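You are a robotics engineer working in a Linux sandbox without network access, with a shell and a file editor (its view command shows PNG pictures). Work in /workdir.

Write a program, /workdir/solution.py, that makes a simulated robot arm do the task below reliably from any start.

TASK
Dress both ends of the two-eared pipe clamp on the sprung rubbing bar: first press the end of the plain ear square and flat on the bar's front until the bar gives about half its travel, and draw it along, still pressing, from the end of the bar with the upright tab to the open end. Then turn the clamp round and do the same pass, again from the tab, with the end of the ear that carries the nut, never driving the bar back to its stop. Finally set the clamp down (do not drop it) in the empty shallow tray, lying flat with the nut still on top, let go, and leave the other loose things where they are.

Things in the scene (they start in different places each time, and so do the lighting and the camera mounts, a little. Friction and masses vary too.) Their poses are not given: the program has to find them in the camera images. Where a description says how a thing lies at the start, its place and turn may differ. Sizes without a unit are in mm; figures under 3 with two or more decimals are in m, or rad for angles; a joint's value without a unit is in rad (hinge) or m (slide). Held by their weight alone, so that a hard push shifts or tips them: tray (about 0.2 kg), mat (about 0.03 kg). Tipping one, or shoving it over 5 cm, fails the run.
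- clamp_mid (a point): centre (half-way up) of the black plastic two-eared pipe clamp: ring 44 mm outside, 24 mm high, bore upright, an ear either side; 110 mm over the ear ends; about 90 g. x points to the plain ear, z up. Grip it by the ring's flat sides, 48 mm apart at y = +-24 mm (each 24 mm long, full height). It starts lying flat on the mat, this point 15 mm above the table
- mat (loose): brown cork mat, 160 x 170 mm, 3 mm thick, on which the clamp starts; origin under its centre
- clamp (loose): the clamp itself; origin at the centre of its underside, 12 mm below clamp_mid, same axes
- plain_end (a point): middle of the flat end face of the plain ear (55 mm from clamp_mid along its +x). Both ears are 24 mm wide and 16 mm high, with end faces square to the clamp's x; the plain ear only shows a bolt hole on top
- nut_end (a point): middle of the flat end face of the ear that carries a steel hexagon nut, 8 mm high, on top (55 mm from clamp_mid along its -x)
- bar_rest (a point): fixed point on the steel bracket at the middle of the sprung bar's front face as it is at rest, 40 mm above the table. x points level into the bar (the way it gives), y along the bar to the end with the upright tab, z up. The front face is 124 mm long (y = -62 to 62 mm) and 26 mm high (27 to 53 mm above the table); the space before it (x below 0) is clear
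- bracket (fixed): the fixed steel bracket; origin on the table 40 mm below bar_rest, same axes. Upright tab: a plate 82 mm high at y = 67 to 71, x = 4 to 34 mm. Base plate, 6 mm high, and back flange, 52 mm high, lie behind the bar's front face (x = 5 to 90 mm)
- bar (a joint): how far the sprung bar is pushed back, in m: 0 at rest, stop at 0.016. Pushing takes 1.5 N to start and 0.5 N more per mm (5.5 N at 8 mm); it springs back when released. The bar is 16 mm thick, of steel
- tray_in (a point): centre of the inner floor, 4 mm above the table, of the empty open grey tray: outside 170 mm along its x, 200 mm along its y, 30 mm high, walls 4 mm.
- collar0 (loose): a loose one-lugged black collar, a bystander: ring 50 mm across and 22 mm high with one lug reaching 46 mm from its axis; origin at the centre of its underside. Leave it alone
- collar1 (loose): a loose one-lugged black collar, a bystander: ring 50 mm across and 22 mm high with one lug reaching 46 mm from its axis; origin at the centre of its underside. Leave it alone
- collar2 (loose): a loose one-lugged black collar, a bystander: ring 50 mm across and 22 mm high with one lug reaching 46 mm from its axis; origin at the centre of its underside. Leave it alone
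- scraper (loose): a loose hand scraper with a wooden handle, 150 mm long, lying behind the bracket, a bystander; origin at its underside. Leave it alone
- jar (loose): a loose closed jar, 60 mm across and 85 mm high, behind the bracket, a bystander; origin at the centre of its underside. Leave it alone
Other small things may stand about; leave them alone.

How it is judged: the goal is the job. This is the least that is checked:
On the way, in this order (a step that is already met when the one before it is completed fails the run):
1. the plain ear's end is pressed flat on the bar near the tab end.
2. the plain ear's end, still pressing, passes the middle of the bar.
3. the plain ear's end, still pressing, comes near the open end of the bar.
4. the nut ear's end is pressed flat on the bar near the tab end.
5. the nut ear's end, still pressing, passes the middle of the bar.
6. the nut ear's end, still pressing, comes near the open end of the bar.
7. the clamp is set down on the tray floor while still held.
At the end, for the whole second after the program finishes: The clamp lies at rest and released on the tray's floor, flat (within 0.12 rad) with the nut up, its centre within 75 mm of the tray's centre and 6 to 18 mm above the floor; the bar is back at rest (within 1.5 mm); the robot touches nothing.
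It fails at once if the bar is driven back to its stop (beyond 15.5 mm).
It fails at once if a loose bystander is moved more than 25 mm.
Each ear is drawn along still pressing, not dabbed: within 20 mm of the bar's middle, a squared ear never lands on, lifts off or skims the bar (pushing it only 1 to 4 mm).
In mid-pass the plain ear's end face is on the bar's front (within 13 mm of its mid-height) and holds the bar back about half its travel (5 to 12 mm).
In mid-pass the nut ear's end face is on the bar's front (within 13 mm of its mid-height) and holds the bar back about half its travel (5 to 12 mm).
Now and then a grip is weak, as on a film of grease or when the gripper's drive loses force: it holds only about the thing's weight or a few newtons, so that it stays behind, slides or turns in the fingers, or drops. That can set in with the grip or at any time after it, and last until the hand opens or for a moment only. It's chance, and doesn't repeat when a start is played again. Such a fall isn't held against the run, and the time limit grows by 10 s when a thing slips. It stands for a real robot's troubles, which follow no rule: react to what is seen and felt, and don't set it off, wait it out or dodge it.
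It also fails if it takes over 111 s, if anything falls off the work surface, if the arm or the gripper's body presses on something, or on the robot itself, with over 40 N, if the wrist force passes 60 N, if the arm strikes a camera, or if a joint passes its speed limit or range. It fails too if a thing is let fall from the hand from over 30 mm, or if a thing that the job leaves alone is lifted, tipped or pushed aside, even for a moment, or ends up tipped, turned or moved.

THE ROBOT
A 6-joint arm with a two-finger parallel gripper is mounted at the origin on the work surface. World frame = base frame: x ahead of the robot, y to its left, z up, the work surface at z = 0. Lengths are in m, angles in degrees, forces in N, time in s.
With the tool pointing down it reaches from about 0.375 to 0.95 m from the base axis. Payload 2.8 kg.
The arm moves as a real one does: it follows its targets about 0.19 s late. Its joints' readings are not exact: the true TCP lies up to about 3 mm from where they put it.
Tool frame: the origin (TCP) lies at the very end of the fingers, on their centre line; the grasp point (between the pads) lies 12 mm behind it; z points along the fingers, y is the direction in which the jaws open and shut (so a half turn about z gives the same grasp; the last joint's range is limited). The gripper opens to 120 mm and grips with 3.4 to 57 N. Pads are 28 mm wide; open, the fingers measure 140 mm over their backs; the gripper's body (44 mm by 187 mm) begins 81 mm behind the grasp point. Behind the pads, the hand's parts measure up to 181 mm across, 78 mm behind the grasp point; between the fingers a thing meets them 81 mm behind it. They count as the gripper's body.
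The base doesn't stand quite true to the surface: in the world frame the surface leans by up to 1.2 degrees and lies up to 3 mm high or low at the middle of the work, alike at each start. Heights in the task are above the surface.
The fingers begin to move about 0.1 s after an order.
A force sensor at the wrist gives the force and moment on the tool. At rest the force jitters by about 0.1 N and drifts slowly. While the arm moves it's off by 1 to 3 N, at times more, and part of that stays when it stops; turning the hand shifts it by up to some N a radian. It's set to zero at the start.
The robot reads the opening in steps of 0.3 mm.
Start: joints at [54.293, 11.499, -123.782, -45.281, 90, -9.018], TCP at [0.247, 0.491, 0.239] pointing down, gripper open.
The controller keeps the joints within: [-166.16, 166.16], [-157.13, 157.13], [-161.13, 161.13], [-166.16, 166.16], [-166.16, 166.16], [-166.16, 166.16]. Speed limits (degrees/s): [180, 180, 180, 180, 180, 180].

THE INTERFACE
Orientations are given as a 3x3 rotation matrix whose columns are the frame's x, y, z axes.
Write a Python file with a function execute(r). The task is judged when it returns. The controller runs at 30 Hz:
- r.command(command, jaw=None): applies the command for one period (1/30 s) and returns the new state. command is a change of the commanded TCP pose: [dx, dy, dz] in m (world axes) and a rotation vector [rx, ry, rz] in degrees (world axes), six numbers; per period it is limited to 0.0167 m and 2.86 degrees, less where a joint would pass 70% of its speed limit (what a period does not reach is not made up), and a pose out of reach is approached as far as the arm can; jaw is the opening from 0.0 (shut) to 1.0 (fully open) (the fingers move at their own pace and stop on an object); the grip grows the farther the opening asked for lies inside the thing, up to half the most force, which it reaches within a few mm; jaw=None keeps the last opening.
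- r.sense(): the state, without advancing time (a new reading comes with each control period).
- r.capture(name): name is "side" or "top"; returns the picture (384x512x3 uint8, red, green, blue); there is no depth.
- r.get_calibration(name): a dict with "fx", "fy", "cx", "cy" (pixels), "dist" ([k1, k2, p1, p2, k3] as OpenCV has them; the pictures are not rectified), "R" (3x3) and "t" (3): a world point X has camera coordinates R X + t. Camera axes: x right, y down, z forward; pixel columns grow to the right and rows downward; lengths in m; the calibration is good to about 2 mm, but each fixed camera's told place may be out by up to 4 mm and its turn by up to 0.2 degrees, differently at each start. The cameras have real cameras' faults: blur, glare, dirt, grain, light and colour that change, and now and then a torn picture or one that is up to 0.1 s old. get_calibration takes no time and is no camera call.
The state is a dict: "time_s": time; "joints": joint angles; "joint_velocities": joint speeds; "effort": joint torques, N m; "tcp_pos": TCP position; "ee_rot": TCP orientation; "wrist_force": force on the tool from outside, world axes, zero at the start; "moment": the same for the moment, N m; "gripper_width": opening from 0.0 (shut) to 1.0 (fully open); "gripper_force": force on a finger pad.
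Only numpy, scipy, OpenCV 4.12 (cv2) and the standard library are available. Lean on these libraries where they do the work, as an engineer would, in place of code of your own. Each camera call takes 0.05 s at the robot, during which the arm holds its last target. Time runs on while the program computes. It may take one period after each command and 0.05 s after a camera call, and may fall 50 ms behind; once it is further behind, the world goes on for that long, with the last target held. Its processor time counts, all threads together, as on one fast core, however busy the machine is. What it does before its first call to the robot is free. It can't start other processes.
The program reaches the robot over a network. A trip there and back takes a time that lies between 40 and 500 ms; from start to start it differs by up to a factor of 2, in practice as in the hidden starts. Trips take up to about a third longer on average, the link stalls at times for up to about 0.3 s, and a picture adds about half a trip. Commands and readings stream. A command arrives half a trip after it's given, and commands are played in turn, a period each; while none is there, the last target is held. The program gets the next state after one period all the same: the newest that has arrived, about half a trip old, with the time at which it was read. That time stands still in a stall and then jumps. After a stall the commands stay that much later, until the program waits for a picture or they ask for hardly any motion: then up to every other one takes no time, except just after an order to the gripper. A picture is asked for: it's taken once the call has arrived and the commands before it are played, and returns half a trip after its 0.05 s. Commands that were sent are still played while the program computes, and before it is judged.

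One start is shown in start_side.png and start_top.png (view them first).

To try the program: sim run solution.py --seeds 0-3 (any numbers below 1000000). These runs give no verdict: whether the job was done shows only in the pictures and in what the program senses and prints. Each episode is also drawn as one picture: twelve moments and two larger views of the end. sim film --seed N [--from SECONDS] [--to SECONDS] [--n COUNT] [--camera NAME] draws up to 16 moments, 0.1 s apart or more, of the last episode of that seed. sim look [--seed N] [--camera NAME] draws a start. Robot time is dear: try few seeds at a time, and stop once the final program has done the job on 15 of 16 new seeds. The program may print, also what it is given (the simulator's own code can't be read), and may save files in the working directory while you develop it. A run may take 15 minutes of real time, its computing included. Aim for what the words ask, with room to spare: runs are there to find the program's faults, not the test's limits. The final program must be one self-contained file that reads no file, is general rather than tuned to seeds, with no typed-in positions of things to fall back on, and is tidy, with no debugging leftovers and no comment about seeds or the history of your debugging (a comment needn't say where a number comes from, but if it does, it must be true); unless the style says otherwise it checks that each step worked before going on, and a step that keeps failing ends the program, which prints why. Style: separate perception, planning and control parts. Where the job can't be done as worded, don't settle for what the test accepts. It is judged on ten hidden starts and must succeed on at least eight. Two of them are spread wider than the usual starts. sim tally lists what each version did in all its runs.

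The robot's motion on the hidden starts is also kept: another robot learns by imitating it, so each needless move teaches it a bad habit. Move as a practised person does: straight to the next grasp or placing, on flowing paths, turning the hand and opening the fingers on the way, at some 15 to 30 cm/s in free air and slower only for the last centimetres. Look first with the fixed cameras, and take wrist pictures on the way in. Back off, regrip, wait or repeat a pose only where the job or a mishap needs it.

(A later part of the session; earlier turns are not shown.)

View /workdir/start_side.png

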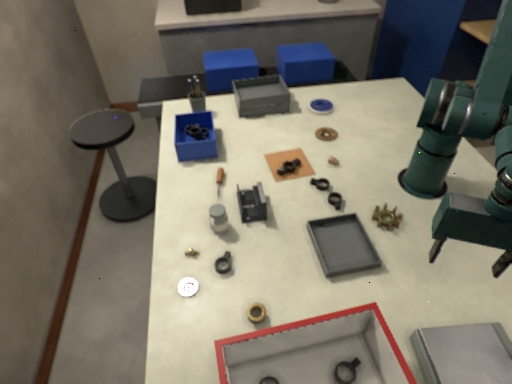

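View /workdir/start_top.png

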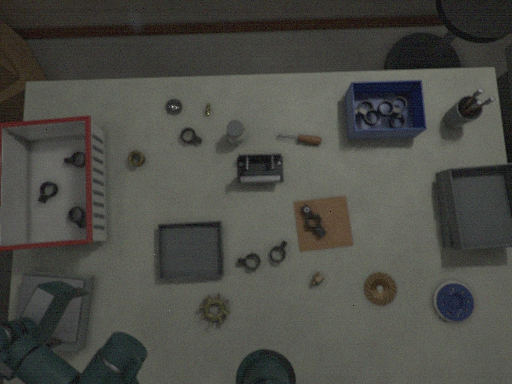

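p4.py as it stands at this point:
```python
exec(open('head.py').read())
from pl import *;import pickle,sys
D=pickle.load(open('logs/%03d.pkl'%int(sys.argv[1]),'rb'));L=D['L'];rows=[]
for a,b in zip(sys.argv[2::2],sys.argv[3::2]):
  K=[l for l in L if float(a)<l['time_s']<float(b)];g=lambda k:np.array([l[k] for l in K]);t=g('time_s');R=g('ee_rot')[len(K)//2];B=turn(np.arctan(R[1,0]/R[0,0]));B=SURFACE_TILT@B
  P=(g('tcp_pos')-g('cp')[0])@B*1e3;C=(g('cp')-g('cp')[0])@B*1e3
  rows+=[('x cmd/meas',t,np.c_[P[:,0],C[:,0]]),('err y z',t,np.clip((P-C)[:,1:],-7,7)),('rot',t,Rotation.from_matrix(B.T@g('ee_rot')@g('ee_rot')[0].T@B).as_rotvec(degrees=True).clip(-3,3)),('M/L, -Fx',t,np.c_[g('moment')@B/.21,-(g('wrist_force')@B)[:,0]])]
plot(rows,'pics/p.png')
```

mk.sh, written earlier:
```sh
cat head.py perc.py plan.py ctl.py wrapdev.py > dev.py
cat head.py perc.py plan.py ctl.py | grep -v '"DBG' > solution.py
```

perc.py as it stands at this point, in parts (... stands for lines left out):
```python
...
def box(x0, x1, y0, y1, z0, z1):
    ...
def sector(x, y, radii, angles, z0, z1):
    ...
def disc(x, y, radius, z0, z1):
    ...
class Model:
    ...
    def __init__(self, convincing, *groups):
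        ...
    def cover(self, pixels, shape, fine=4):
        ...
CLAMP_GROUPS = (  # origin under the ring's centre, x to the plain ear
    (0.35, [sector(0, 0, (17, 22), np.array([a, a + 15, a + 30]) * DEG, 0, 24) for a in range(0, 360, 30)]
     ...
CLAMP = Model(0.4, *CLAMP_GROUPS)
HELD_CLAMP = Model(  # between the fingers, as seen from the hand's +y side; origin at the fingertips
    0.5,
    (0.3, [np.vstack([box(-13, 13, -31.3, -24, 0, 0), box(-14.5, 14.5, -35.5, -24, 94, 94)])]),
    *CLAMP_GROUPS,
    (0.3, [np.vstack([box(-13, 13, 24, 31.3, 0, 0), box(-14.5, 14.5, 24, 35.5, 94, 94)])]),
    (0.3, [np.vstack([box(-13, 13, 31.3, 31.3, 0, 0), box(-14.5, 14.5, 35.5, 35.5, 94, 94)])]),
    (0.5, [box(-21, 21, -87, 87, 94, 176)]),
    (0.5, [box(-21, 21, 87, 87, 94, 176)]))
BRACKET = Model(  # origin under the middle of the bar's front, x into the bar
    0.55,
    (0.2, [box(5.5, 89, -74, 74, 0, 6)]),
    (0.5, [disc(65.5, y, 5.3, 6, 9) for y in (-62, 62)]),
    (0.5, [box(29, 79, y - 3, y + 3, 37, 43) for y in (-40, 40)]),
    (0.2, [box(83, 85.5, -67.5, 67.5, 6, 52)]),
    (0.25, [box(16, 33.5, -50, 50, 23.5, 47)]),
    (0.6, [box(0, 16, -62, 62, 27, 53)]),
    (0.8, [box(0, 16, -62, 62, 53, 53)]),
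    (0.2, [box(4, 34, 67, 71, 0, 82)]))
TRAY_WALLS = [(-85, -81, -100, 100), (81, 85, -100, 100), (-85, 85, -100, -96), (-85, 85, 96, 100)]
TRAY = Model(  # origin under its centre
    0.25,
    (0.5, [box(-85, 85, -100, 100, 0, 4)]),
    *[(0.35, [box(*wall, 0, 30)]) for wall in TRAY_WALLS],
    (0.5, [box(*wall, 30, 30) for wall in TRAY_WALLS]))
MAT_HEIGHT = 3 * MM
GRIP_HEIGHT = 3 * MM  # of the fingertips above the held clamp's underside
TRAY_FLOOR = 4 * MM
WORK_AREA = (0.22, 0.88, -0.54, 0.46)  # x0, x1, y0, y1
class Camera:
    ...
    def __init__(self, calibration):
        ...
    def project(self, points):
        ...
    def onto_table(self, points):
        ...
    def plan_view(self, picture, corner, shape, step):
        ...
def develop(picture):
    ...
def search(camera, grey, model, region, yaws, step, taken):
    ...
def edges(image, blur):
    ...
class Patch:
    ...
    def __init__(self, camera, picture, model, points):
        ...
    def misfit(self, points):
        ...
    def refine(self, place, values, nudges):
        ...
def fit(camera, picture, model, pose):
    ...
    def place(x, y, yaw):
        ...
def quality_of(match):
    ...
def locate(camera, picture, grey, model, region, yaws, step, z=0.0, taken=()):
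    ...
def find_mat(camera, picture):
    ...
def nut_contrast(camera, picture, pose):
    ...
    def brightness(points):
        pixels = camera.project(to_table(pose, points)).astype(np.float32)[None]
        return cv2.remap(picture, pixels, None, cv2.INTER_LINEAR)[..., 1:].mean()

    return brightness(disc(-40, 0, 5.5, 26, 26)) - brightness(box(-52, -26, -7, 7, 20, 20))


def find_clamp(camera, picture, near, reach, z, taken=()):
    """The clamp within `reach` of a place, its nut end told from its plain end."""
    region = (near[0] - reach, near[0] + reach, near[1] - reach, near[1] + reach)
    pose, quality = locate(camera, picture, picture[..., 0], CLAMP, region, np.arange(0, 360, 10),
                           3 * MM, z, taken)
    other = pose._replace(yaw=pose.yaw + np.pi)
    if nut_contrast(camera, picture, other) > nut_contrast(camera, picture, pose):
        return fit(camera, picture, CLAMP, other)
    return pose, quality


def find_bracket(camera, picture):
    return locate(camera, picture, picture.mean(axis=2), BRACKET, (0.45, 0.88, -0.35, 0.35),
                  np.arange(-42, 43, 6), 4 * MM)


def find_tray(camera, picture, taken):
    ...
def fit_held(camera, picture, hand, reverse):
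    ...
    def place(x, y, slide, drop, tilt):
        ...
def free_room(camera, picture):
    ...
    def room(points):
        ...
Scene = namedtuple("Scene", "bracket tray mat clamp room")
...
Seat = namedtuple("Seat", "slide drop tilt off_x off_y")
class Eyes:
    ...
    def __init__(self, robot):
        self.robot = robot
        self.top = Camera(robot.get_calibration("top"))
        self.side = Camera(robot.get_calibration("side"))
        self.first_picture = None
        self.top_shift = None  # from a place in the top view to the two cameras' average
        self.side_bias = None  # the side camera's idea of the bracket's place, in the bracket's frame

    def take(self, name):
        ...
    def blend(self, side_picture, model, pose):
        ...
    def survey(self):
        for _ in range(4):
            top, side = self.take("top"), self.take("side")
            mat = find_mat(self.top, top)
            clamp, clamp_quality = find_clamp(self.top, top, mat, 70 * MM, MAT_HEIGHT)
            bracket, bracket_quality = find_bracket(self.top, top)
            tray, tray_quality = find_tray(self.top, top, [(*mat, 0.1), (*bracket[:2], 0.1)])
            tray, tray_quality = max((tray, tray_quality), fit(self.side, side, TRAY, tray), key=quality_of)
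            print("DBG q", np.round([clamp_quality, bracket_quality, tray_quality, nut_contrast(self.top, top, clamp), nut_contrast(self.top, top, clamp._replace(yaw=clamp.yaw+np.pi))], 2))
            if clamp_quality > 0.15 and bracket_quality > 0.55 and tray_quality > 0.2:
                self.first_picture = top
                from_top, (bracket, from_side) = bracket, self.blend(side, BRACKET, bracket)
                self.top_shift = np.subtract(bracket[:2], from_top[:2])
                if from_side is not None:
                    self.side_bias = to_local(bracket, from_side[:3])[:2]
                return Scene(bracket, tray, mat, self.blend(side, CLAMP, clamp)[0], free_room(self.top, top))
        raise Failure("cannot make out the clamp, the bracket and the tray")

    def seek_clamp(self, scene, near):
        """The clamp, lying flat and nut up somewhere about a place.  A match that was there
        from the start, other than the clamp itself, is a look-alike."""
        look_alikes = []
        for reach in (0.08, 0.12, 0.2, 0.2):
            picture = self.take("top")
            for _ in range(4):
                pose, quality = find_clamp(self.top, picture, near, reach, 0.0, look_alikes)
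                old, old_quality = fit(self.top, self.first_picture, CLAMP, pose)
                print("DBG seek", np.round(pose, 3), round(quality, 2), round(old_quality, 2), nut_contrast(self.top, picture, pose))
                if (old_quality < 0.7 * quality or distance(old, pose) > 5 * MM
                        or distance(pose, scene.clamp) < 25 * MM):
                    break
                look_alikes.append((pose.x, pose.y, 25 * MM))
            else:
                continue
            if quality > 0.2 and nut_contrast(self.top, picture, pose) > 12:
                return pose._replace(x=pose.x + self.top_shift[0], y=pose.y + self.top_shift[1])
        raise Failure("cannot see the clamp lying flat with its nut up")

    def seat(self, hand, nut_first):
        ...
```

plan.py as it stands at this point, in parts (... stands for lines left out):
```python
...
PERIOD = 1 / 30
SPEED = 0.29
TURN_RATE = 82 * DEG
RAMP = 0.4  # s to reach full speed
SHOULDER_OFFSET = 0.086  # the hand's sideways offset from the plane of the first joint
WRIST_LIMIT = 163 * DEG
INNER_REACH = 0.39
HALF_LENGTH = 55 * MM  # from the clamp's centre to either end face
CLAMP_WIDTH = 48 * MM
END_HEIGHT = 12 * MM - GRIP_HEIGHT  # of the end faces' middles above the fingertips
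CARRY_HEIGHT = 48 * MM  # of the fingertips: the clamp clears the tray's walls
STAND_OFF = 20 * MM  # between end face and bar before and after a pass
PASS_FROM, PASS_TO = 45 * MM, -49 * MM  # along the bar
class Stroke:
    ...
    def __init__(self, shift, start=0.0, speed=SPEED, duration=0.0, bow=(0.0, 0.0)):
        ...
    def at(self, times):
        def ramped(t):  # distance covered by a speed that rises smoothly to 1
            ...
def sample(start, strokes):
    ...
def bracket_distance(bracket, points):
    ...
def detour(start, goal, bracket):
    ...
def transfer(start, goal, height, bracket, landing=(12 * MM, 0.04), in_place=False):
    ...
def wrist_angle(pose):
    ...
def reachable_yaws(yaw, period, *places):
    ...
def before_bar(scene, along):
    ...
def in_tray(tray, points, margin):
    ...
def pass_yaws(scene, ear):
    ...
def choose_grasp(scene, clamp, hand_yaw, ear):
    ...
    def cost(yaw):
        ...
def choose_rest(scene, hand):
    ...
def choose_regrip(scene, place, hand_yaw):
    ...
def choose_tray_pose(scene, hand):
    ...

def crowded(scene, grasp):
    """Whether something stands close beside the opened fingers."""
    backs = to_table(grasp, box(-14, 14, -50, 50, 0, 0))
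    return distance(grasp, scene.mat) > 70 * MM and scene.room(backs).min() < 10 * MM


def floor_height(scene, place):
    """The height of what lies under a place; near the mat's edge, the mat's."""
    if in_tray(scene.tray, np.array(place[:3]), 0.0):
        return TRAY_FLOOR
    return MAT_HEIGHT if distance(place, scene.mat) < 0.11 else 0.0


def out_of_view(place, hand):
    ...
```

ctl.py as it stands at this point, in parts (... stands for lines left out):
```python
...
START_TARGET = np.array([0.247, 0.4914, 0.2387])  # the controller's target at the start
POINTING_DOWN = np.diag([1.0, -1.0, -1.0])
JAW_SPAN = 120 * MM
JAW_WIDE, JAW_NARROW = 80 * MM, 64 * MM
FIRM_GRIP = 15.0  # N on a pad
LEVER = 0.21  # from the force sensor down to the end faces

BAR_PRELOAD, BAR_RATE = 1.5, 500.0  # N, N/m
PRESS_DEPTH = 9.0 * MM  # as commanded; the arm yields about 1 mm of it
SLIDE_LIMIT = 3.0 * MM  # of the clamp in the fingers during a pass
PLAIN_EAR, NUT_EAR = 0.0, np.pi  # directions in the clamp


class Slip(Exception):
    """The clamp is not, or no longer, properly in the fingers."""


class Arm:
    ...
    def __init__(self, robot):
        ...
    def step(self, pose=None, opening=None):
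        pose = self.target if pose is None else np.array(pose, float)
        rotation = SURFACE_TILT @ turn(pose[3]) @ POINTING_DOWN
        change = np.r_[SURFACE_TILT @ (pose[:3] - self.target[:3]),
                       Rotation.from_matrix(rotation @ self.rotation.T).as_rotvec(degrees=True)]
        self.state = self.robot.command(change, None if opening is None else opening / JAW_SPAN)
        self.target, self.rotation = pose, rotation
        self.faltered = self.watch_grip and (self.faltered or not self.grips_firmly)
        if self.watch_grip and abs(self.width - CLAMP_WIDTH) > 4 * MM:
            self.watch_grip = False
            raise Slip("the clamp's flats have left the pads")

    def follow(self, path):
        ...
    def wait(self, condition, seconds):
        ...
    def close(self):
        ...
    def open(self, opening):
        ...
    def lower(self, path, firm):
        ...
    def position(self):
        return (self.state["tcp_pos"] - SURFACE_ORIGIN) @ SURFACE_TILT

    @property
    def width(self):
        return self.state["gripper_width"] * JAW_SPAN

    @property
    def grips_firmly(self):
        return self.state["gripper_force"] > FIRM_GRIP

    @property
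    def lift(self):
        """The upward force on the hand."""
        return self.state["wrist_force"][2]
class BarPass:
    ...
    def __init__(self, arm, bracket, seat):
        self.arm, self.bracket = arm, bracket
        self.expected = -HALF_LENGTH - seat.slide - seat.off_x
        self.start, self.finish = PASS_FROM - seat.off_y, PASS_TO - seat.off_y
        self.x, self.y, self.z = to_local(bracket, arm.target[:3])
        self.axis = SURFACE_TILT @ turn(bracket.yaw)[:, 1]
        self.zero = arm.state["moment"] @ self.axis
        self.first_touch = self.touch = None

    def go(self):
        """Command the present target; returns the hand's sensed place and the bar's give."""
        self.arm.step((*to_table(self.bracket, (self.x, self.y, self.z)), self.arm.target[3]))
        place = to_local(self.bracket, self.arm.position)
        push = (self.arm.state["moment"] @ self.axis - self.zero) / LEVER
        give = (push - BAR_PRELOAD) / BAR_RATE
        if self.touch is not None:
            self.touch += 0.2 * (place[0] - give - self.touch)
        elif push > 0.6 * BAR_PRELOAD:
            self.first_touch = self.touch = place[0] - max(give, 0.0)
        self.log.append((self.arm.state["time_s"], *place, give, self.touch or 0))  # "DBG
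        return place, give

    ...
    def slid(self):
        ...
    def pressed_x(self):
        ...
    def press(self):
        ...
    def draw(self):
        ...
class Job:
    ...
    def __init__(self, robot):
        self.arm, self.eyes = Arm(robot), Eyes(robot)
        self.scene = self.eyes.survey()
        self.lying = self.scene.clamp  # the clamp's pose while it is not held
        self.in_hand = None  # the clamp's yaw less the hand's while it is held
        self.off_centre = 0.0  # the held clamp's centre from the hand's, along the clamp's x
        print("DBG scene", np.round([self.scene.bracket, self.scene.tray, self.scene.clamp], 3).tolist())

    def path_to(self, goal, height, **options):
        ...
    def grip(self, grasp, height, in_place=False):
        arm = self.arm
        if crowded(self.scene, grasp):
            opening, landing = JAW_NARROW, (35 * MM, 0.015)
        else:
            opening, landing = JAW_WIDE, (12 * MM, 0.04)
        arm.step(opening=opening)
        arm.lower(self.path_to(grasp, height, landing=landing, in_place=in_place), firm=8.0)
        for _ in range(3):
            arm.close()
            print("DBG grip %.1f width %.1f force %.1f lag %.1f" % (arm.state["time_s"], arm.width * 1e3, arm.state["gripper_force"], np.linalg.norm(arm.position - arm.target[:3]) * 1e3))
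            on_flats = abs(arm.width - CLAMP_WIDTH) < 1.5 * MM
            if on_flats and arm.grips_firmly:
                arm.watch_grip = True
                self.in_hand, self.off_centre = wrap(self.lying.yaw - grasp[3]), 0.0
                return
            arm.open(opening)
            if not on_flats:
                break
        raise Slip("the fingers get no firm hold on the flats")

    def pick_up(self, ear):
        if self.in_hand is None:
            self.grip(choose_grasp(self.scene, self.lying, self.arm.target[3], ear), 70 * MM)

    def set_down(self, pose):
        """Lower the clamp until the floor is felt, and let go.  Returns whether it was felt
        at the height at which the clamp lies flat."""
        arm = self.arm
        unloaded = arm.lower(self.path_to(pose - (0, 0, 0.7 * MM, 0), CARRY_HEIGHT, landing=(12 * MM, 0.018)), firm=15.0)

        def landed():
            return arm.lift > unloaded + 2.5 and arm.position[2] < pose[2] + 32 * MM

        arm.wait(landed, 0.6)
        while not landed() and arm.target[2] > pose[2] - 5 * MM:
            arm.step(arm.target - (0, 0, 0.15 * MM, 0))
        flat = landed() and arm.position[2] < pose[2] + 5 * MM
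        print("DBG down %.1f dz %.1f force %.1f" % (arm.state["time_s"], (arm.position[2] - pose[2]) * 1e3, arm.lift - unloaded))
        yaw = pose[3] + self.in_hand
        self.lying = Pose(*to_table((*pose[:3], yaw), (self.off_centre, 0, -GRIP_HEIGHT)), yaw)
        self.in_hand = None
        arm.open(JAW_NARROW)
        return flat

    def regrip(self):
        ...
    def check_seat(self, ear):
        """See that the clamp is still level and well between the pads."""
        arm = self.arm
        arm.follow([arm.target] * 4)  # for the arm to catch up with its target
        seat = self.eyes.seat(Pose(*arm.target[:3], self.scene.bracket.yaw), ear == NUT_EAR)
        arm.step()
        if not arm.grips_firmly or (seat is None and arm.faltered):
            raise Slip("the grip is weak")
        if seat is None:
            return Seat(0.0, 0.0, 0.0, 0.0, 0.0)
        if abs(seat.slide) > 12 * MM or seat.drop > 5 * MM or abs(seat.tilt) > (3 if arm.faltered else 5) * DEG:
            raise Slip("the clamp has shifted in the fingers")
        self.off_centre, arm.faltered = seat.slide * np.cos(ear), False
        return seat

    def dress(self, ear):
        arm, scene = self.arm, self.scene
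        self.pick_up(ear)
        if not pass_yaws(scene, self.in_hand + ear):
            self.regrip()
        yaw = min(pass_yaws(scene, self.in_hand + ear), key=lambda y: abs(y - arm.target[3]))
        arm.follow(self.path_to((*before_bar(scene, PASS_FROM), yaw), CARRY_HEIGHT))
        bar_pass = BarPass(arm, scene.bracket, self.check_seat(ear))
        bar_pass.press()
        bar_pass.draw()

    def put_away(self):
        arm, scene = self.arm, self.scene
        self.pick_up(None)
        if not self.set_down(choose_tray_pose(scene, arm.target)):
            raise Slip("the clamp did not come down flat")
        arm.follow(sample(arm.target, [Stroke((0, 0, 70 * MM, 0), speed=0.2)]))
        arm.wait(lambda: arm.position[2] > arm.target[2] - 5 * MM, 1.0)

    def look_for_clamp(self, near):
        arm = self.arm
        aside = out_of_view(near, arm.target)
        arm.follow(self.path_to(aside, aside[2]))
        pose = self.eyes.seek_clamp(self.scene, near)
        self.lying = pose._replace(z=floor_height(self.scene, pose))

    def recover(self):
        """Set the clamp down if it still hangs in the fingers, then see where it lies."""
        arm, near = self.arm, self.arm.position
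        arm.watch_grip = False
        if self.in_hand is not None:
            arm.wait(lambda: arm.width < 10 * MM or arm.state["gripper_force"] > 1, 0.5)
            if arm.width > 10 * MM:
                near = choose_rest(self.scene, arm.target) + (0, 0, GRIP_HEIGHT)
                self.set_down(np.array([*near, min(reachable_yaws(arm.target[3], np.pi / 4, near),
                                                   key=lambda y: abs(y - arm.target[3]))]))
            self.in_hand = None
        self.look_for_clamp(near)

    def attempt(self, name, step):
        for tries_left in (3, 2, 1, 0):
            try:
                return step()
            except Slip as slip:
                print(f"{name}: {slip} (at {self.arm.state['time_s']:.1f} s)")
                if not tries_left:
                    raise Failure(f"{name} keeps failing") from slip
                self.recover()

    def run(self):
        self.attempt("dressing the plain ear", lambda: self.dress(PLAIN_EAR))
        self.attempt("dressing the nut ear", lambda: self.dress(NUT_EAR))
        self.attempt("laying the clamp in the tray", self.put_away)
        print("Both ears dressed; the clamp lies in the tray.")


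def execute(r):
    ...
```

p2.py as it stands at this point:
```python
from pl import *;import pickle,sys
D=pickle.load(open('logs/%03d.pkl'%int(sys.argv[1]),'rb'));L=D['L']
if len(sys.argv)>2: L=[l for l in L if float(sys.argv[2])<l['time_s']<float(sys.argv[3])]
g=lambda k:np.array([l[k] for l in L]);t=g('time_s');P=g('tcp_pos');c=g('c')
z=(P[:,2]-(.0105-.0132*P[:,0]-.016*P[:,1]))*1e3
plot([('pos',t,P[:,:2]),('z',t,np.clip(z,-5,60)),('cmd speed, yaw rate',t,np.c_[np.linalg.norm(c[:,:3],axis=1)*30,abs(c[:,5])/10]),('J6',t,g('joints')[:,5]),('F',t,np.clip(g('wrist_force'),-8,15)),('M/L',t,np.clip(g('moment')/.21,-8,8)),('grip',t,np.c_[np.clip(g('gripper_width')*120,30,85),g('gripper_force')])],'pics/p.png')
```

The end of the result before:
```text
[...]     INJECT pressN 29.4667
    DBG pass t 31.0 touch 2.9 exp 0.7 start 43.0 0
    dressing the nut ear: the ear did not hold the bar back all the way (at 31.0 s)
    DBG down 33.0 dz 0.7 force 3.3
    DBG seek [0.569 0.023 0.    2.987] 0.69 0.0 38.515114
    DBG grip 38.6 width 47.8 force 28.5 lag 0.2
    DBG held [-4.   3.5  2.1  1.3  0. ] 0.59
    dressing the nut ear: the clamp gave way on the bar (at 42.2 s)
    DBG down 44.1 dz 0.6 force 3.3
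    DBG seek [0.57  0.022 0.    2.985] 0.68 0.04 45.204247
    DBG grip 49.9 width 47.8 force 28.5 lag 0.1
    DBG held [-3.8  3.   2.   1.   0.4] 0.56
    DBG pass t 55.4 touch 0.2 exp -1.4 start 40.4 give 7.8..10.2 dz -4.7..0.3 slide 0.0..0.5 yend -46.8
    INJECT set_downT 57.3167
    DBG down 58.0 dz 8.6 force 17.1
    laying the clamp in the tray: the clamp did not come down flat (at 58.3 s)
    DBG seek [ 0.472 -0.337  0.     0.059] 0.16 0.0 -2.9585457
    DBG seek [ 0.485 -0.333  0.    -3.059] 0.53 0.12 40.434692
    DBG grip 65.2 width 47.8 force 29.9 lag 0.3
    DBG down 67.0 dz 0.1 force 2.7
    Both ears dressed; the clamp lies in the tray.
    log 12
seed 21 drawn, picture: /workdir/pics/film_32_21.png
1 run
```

```bash
cd /workdir; python3 p4.py 11 13.2 15.6; cp pics/p.png pics/a.png; python3 p4.py 12 40.5 42.8; python3 - <<'E'
import cv2,numpy as np,pickle
cv2.imwrite('pics/p.png',np.vstack([cv2.imread('pics/a.png'),cv2.imread('pics/p.png')]))
A=pickle.load(open('logs/011.pkl','rb'))['P'];B=[p for p in pickle.load(open('logs/012.pkl','rb'))['P'] if p[0]=='top']
cv2.imwrite('pics/q.png',np.vstack([np.hstack([cv2.resize(p[1][100:330,150:450],None,fx=3,fy=3,interpolation=cv2.INTER_CUBIC) for p in r]) for r in((A[-1],A[2]),(B[-2],B[-1]))])[...,::-1])
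E
```

View /workdir/pics/p.png

View /workdir/pics/q.png

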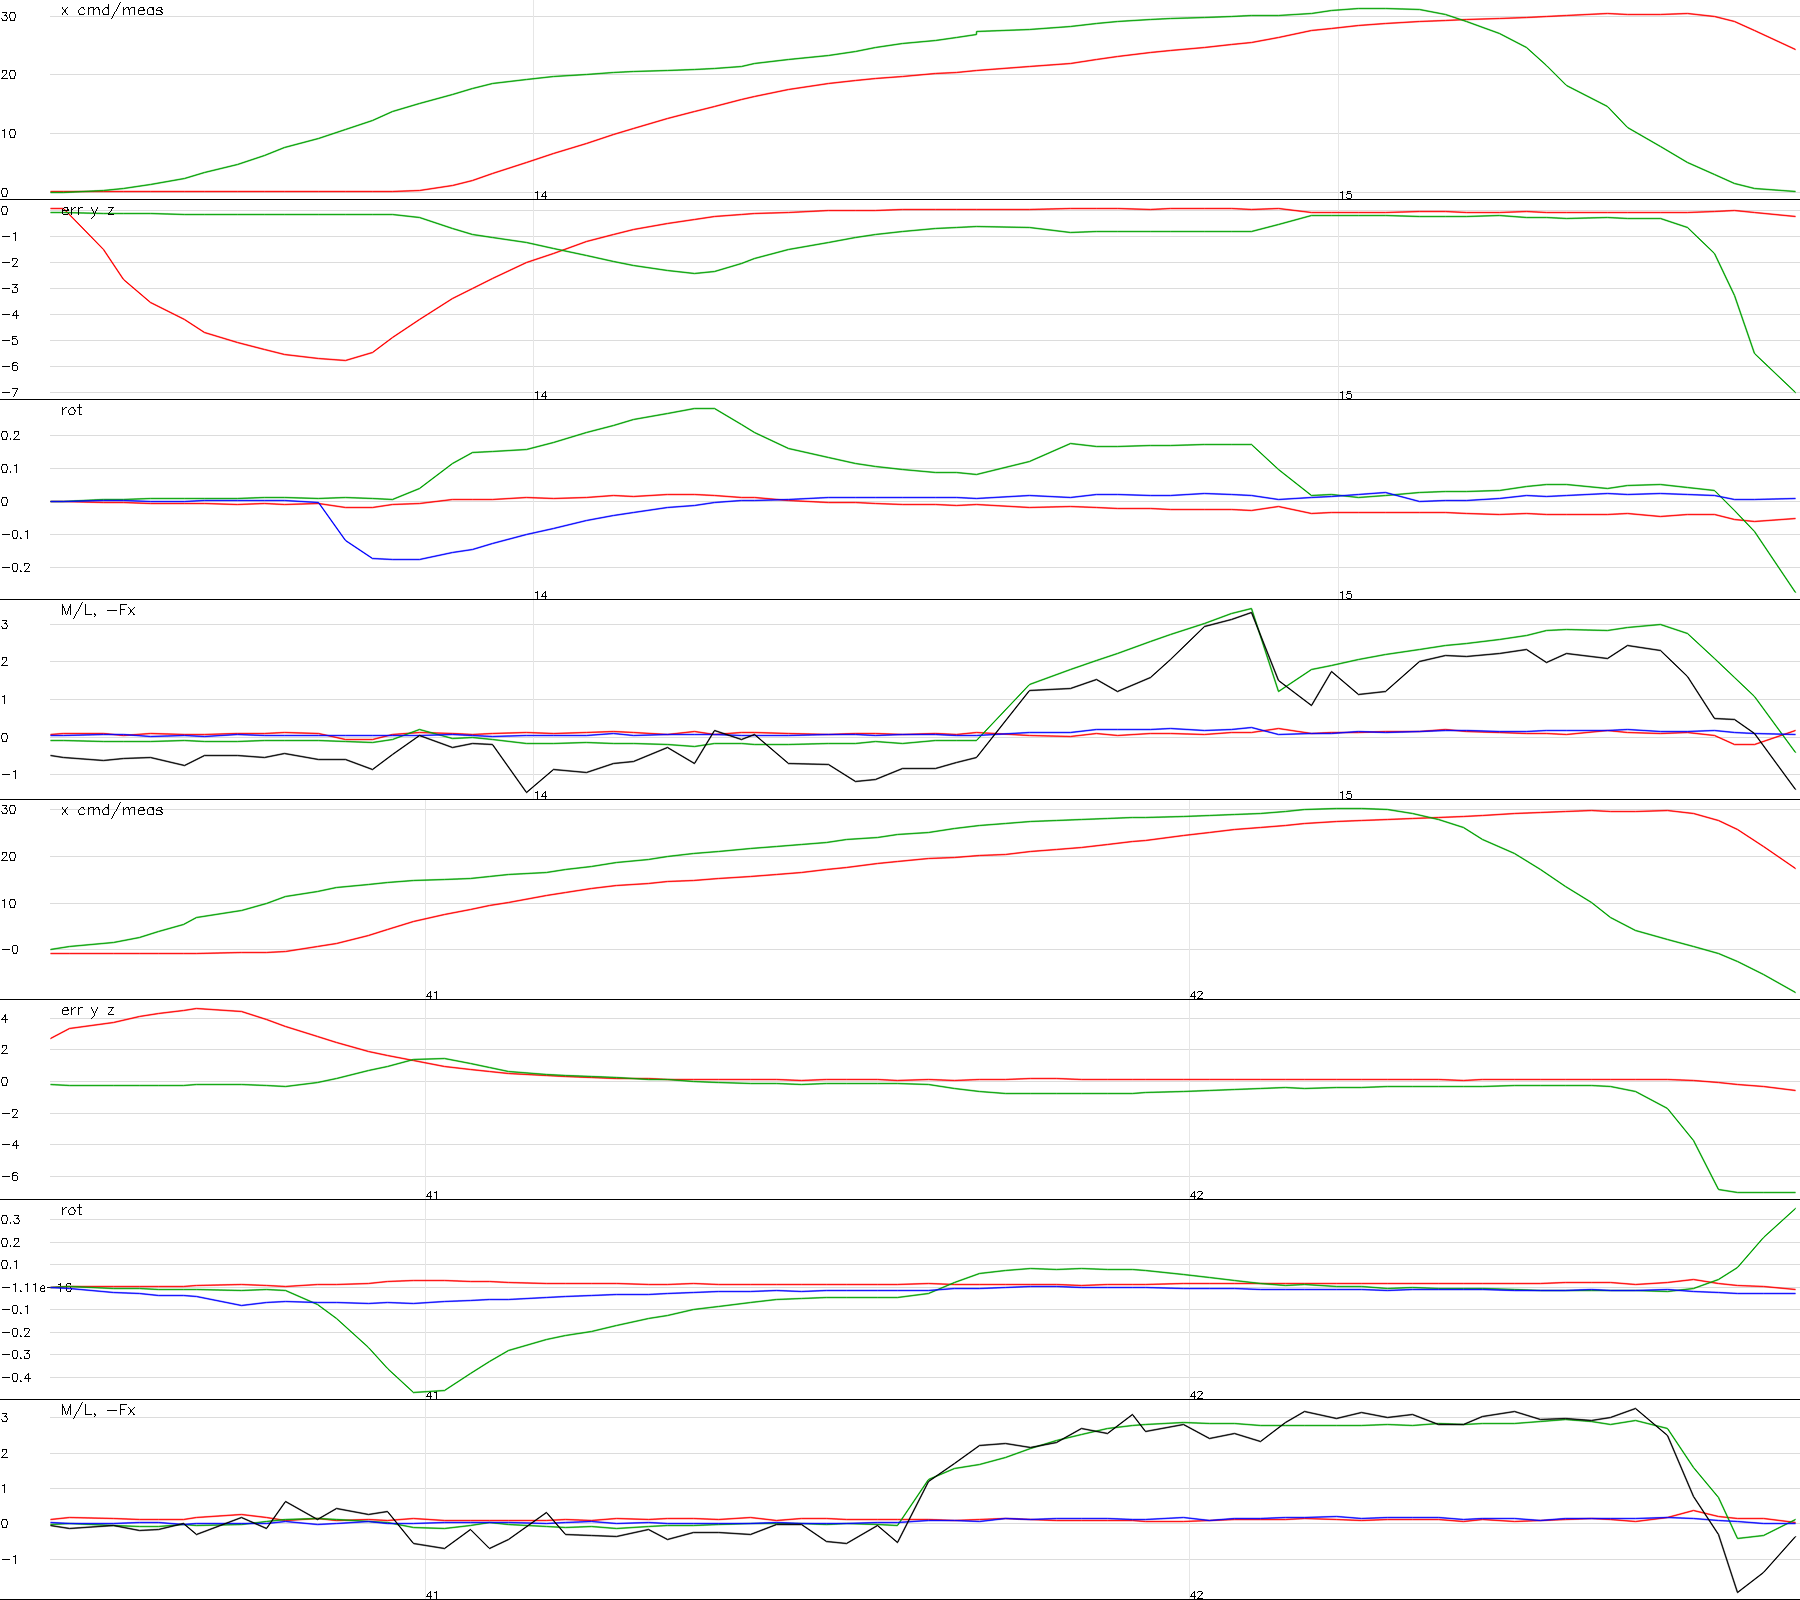

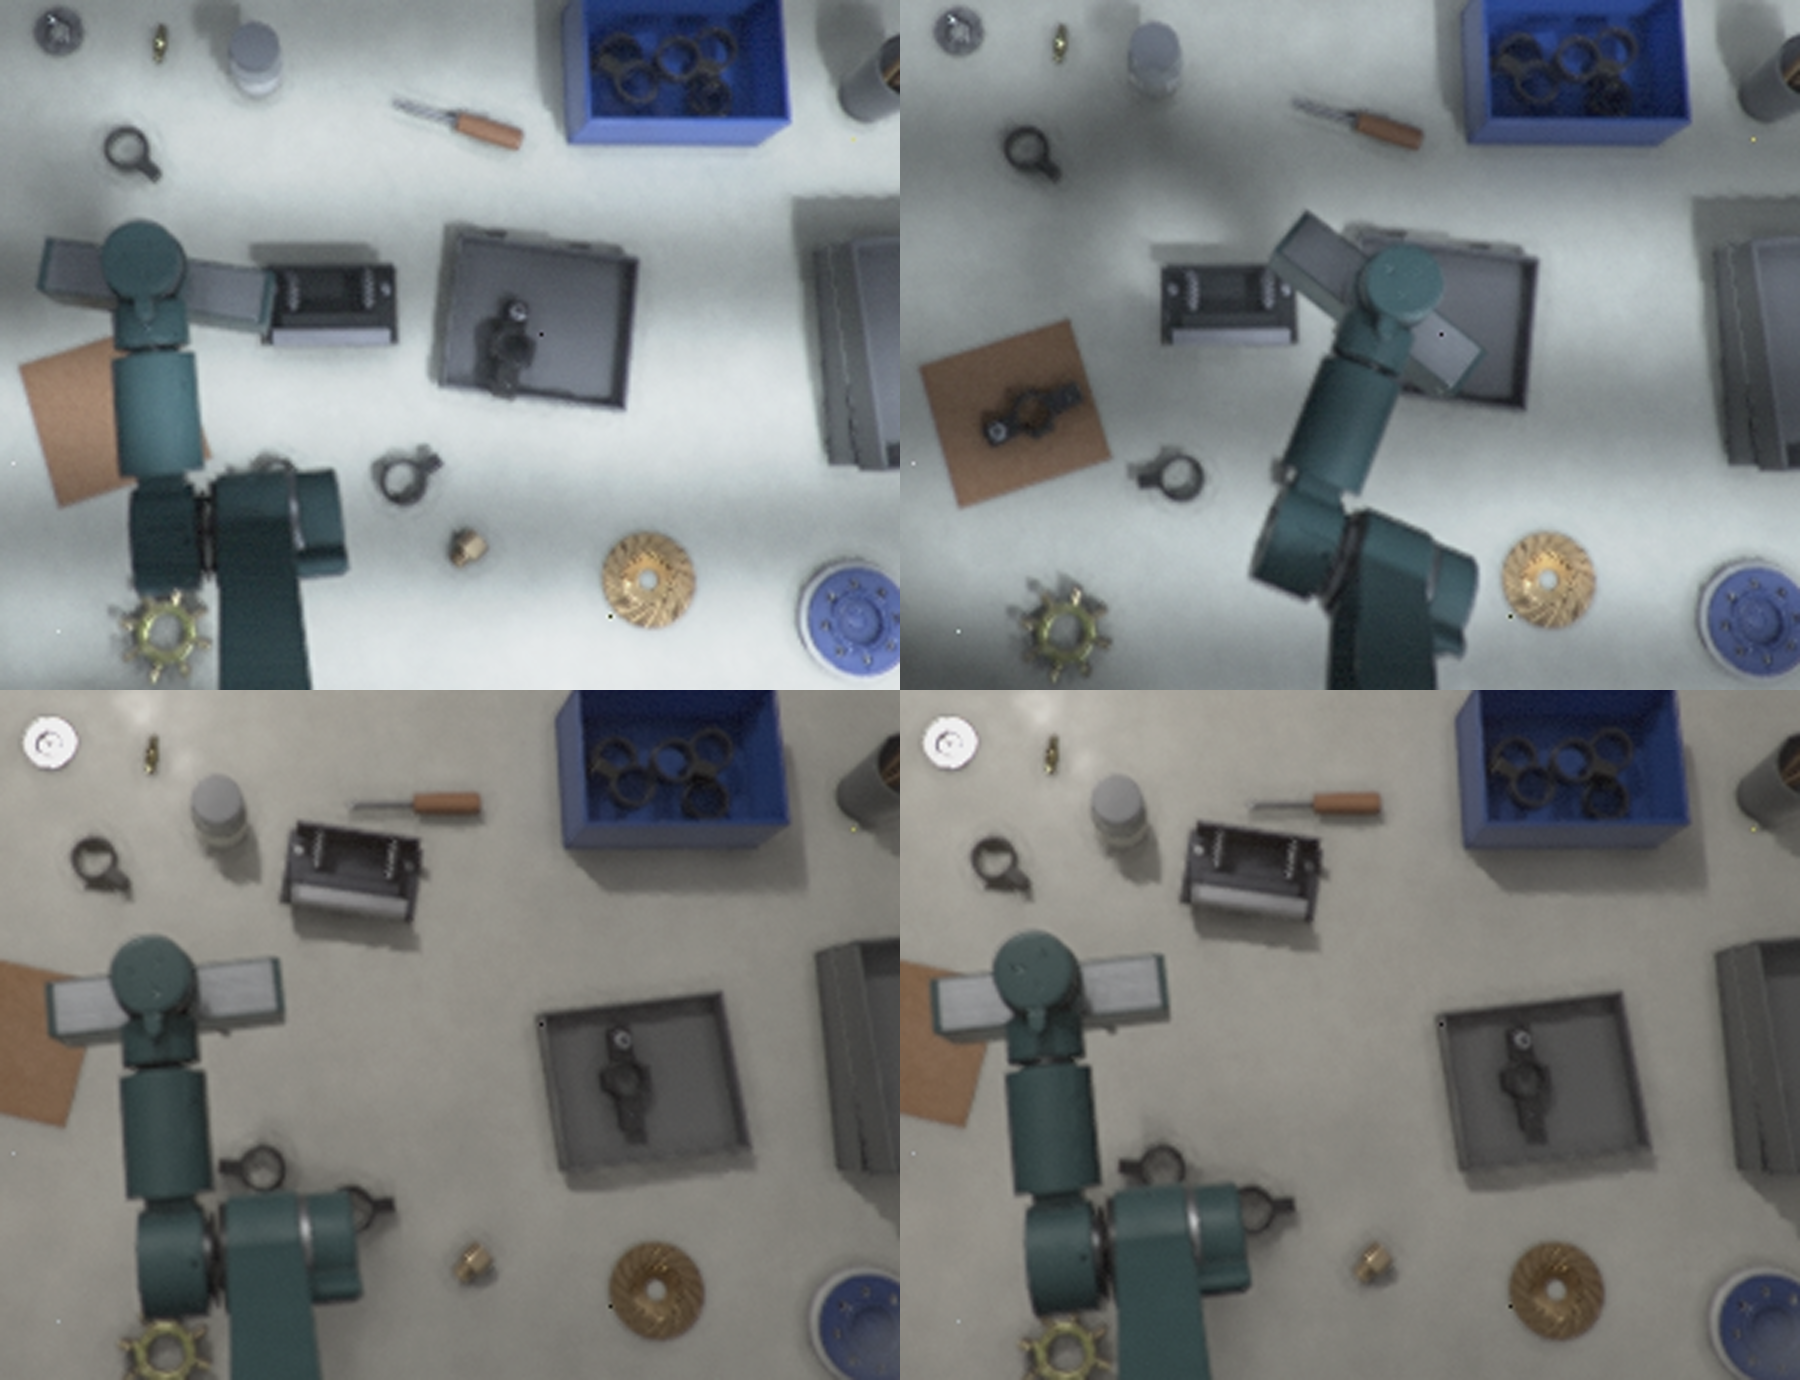

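```bash
cd /workdir; python3 - <<'E'
s=open('perc.py').read()
s=s.replace("def find_clamp(camera, picture, near, reach, z, taken=()):","def find_clamp(camera, picture, near, reach, z):").replace("np.arange(0, 360, 10),\n                           3 * MM, z, taken)","np.arange(0, 360, 10), 3 * MM, z)")
s=s.replace("self.first_picture = None","self.backdrop = None  # the first top picture without the clamp").replace("self.first_picture = top","self.backdrop = without_clamp(self.top, top, clamp)")
s=s.replace("def find_bracket",'''def without_clamp(camera, picture, pose):
    """The picture with the clamp and its shadow painted out."""
    outline = camera.project(to_table(pose, box(-62, 62, -32, 32, 0, 28)))
    mask = cv2.fillConvexPoly(np.zeros(picture.shape[:2], np.uint8), cv2.convexHull(np.int32(outline + 0.5)), 1)
    return cv2.inpaint(picture.astype(np.uint8), mask, 3, cv2.INPAINT_NS).astype(np.float32)


def find_bracket''')
a=s.index('    def seek_clamp');b=s.index('    def seat')
s=s[:a]+'''    def seek_clamp(self, near):
        """The clamp, nut up, somewhere about a place.  Dividing by the backdrop rids the
        picture of everything that has stayed where it was."""
        for reach in (0.08, 0.12, 0.2, 0.2):
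            change = (self.take("top") + 8) / (self.backdrop + 8)
            change = np.minimum(change / np.median(change[::4, ::4], axis=(0, 1)), 1.6).astype(np.float32)
            pose, quality = find_clamp(self.top, 100 * change, near, reach, 0.0)
            print("DBG seek", np.round(pose, 3), round(quality, 2), nut_contrast(self.top, 100 * change, pose), nut_contrast(self.top, 100 * change, pose._replace(yaw=pose.yaw+np.pi)))
            if quality > 0.15 and nut_contrast(self.top, 100 * change, pose) > 10:
                return pose._replace(x=pose.x + self.top_shift[0], y=pose.y + self.top_shift[1])
        raise Failure("cannot see the clamp lying with its nut up")

'''+s[b:]
open('perc.py','w').write(s)

s=open('plan.py').read()
s=s.replace("def floor_height",'''def leans(scene, clamp):
    """Whether a fallen clamp lies across the outline of something that may prop it up."""
    spine = to_table(clamp, [(x * MM, 0, 0) for x in range(-50, 51, 10)])
    exposed = (bracket_distance(scene.bracket, spine) > 25 * MM) & (distance(spine.T, scene.mat) > 0.125)
    return bool((exposed & (scene.room(spine) < 2 * MM)).any())


def floor_height''')
open('plan.py','w').write(s)

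s=open('ctl.py').read()
s=s.replace("the clamp's pose while it is not held","the clamp's pose, unless it is held or lost")
s=s.replace('''        arm = self.arm
        if crowded(''','''        arm, clamp, self.lying = self.arm, self.lying, None
        if crowded(''').replace("wrap(self.lying.yaw - grasp[3])","wrap(clamp.yaw - grasp[3])")
s=s.replace('''            on_flats = abs(arm.width - CLAMP_WIDTH) < 1.5 * MM
''','''            on_flats = arm.on_flats
''').replace('''    @property
    def grips_firmly''','''    @property
    def on_flats(self):
        return abs(self.width - CLAMP_WIDTH) < 2 * MM

    @property
    def grips_firmly''').replace("abs(self.width - CLAMP_WIDTH) > 4 * MM:","abs(self.width - CLAMP_WIDTH) > 4 * MM:")
a=s.index('    def pick_up');b=s.index('    def set_down')
s=s[:a]+'''    def pick_up(self, ear):
        if self.in_hand is not None:
            return
        hand = self.arm.target
        grasp = choose_grasp(self.scene, self.lying, hand[3], ear)
        if distance(grasp, hand) < 25 * MM and abs(grasp[3] - hand[3]) < 5 * DEG:
            self.grip(grasp, max(hand[2], grasp[2]), in_place=True)
        else:
            self.grip(grasp, 70 * MM)
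        if self.askew:
            raise Slip("the clamp was picked up askew")

'''+s[b:]
s=s.replace('''        yaw = pose[3] + self.in_hand
        self.lying = Pose(*to_table((*pose[:3], yaw), (self.off_centre, 0, -GRIP_HEIGHT)), yaw)
''','''        if arm.on_flats and not self.askew:
            yaw = pose[3] + self.in_hand
            self.lying = Pose(*to_table((*pose[:3], yaw), (self.off_centre, 0, -GRIP_HEIGHT)), yaw)
''').replace("flat = landed() and","flat = landed() and arm.on_flats and")
s=s.replace("        self.off_centre = 0.0  #","        self.askew = False  # whether the clamp may have come to rest leaning on something\n        self.off_centre = 0.0  #")
s=s.replace('''        if abs(seat.slide) > 12 * MM or seat.drop > 5 * MM or abs(seat.tilt) > (3 if arm.faltered else 5) * DEG:
            raise Slip("the clamp has shifted in the fingers")
        self.off_centre, arm.faltered = seat.slide * np.cos(ear), False
''','''        self.off_centre = seat.slide * np.cos(ear)
        if abs(seat.slide) > 12 * MM or abs(seat.drop) > 6 * MM or abs(seat.tilt) > (3 if arm.faltered else 5) * DEG:
            raise Slip("the clamp has shifted in the fingers")
        arm.faltered = False
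''')
s=s.replace('''        bar_pass.press()
        bar_pass.draw()
''','''        try:
            bar_pass.press()
            bar_pass.draw()
        except Slip:
            self.off_centre -= bar_pass.pushed_back * np.cos(ear)
            raise
''')
s=s.replace("        self.first_touch = self.touch = None\n","        self.first_touch = self.touch = None\n        self.pushed_back = 0.0  # how far the clamp will have slid once the hand is at its target\n")
s=s.replace("        self.log.append","        self.pushed_back = max(self.x - max(give, 0.0) - (self.first_touch or self.expected), 0.0)\n        self.log.append")
a=s.index('    def look_for_clamp');b=s.index('    def run')
s=s[:a]+'''    def look_for_clamp(self, near):
        aside = out_of_view(near, self.arm.target)
        self.arm.follow(self.path_to(aside, aside[2]))
        pose = self.eyes.seek_clamp(near)
        self.lying = pose._replace(z=floor_height(self.scene, pose))
        self.askew = leans(self.scene, pose)

    def recover(self, look):
        """Set the clamp down if it still hangs in the fingers.  See where it lies if that is
        not known, or if `look` asks for it."""
        arm, near = self.arm, self.arm.position
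        arm.watch_grip = False
        if self.in_hand is not None:
            arm.wait(lambda: arm.width < 10 * MM or arm.state["gripper_force"] > 1, 0.5)
            if arm.width > 10 * MM:
                near = choose_rest(self.scene, arm.target) + (0, 0, GRIP_HEIGHT)
                yaws = reachable_yaws(arm.target[3], np.pi / 4, near)
                self.set_down(np.array([*near, min(yaws, key=lambda y: abs(y - arm.target[3]))]))
            self.in_hand = None
        if look or self.lying is None:
            self.look_for_clamp(near)

    def attempt(self, name, step):
        for failures in range(1, MAX_TRIES + 1):
            try:
                return step()
            except Slip as slip:
                print(f"{name}: {slip} (at {self.arm.state['time_s']:.1f} s)")
                self.recover(look=failures > 1)
        raise Failure(f"{name} keeps failing")

'''+s[b:]
s=s.replace("PLAIN_EAR, NUT_EAR =","MAX_TRIES = 5\nPLAIN_EAR, NUT_EAR =")
open('ctl.py','w').write(s)
E
sh mk.sh; cat > t9.py <<'E'
exec(open('dev.py').read())
import pickle
near={2:[(.575,.1)]*3,3:[(.55,.06)]*3,4:[(.58,0)],11:[(.44,.19),(.43,.19),(.44,0)]+[(.5,-.17)]*4,12:[(.56,.22),(.57,.02),(.57,.02),(.48,-.33),(.48,-.33)]}
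for k,N in near.items():
    D=pickle.load(open('logs/%03d.pkl'%k,'rb'));P=D['P'];Q=[P[0][1],P[1][1]]
    class R:
        get_calibration=lambda s,n:D['cal'][n]
        capture=lambda s,n:Q.pop(0)
    e=Eyes(R());sc=e.survey();print('--',k)
    for p,n in zip([p for p in P[2:] if p[0]=='top'],N):
        Q[:]=[p[1]]*4
        try: c=e.seek_clamp(n);print('   leans',leans(sc,c),'crowded',crowded(sc,np.array(c)),floor_height(sc,c))
        except Failure as f:print(f)
E
python3 t9.py
```

```text
DBG q [ 0.68  0.81  0.74 40.18  3.92]
-- 2
DBG seek [0.565 0.103 0.    0.177] 0.59 25.987904 -4.9663506
   leans False crowded False 0.0
DBG seek [0.574 0.105 0.    0.172] 0.62 24.409348 -4.5741005
   leans False crowded False 0.0
DBG seek [0.574 0.105 0.    0.176] 0.63 23.15791 -4.590393
   leans False crowded False 0.0
DBG q [ 0.51  0.8   0.45 52.3   1.75]
-- 3
DBG seek [0.548 0.059 0.    0.035] 0.53 30.919899 -3.6444511
   leans False crowded False 0.0
DBG seek [0.548 0.06  0.    0.042] 0.53 29.19999 -4.117466
   leans False crowded False 0.0
DBG seek [ 0.546  0.06   0.    -3.101] 0.51 26.438976 1.6958466
   leans False crowded False 0.0
DBG q [ 0.4   0.84  0.79 31.59  0.69]
-- 4
DBG seek [ 0.584 -0.013  0.     0.142] 0.56 26.83768 -3.290062
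   leans False crowded False 0.0
DBG q [ 0.41  0.84  0.73 50.95  3.03]
-- 11
DBG seek [ 0.437  0.187  0.    -1.079] 0.43 47.180954 2.0008583
   leans False crowded False 0.003
DBG seek [0.43  0.185 0.    0.011] 0.41 51.0754 5.887314
   leans False crowded False 0.003
DBG seek [ 0.427 -0.006  0.    -0.048] 0.45 23.965519 -2.057888
   leans False crowded False 0.0
DBG seek [ 0.506 -0.215  0.    -0.059] 0.14 20.565811 8.238136
DBG seek [ 0.506 -0.212  0.     0.019] 0.14 21.043388 -3.891983
DBG seek [ 0.506 -0.215  0.    -0.059] 0.14 20.565811 8.238136
DBG seek [ 0.506 -0.215  0.    -0.059] 0.14 20.565811 8.238136
cannot see the clamp lying with its nut up
DBG seek [ 0.506 -0.212  0.     0.03 ] 0.13 20.63208 -2.4395905
DBG seek [ 0.506 -0.212  0.     0.006] 0.14 21.296684 -0.14274979
DBG seek [ 0.506 -0.212  0.     0.03 ] 0.13 20.63208 -2.4395905
DBG seek [ 0.506 -0.212  0.     0.03 ] 0.13 20.63208 -2.4395905
cannot see the clamp lying with its nut up
DBG seek [ 0.506 -0.212  0.     0.007] 0.13 18.163979 0.35728455
DBG seek [ 0.506 -0.211  0.     0.029] 0.13 18.803879 -2.8662262
DBG seek [ 0.506 -0.212  0.     0.007] 0.13 18.163979 0.35728455
DBG seek [ 0.506 -0.212  0.     0.007] 0.13 18.163979 0.35728455
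cannot see the clamp lying with its nut up
DBG seek [ 0.506 -0.213  0.    -0.032] 0.13 24.485664 6.06773
DBG seek [ 0.506 -0.212  0.    -0.017] 0.14 26.385506 -0.5767708
DBG seek [ 0.506 -0.213  0.    -0.032] 0.13 24.485664 6.06773
DBG seek [ 0.506 -0.213  0.    -0.032] 0.13 24.485664 6.06773
cannot see the clamp lying with its nut up
DBG q [ 0.42  0.8   0.77 61.26  1.92]
-- 12
DBG seek [0.561 0.193 0.    1.028] 0.53 34.80786 5.0681686
   leans False crowded True 0.0
DBG seek [0.569 0.023 0.    2.987] 0.68 26.523914 0.46518707
   leans False crowded False 0.0
DBG seek [0.57  0.022 0.    2.986] 0.67 28.848106 -0.36063004
   leans False crowded False 0.0
DBG seek [ 0.485 -0.333  0.    -3.058] 0.58 46.889454 2.538334
   leans False crowded False 0.004
DBG seek [ 0.485 -0.333  0.    -3.059] 0.57 45.84524 1.7988777
   leans False crowded False 0.004
```

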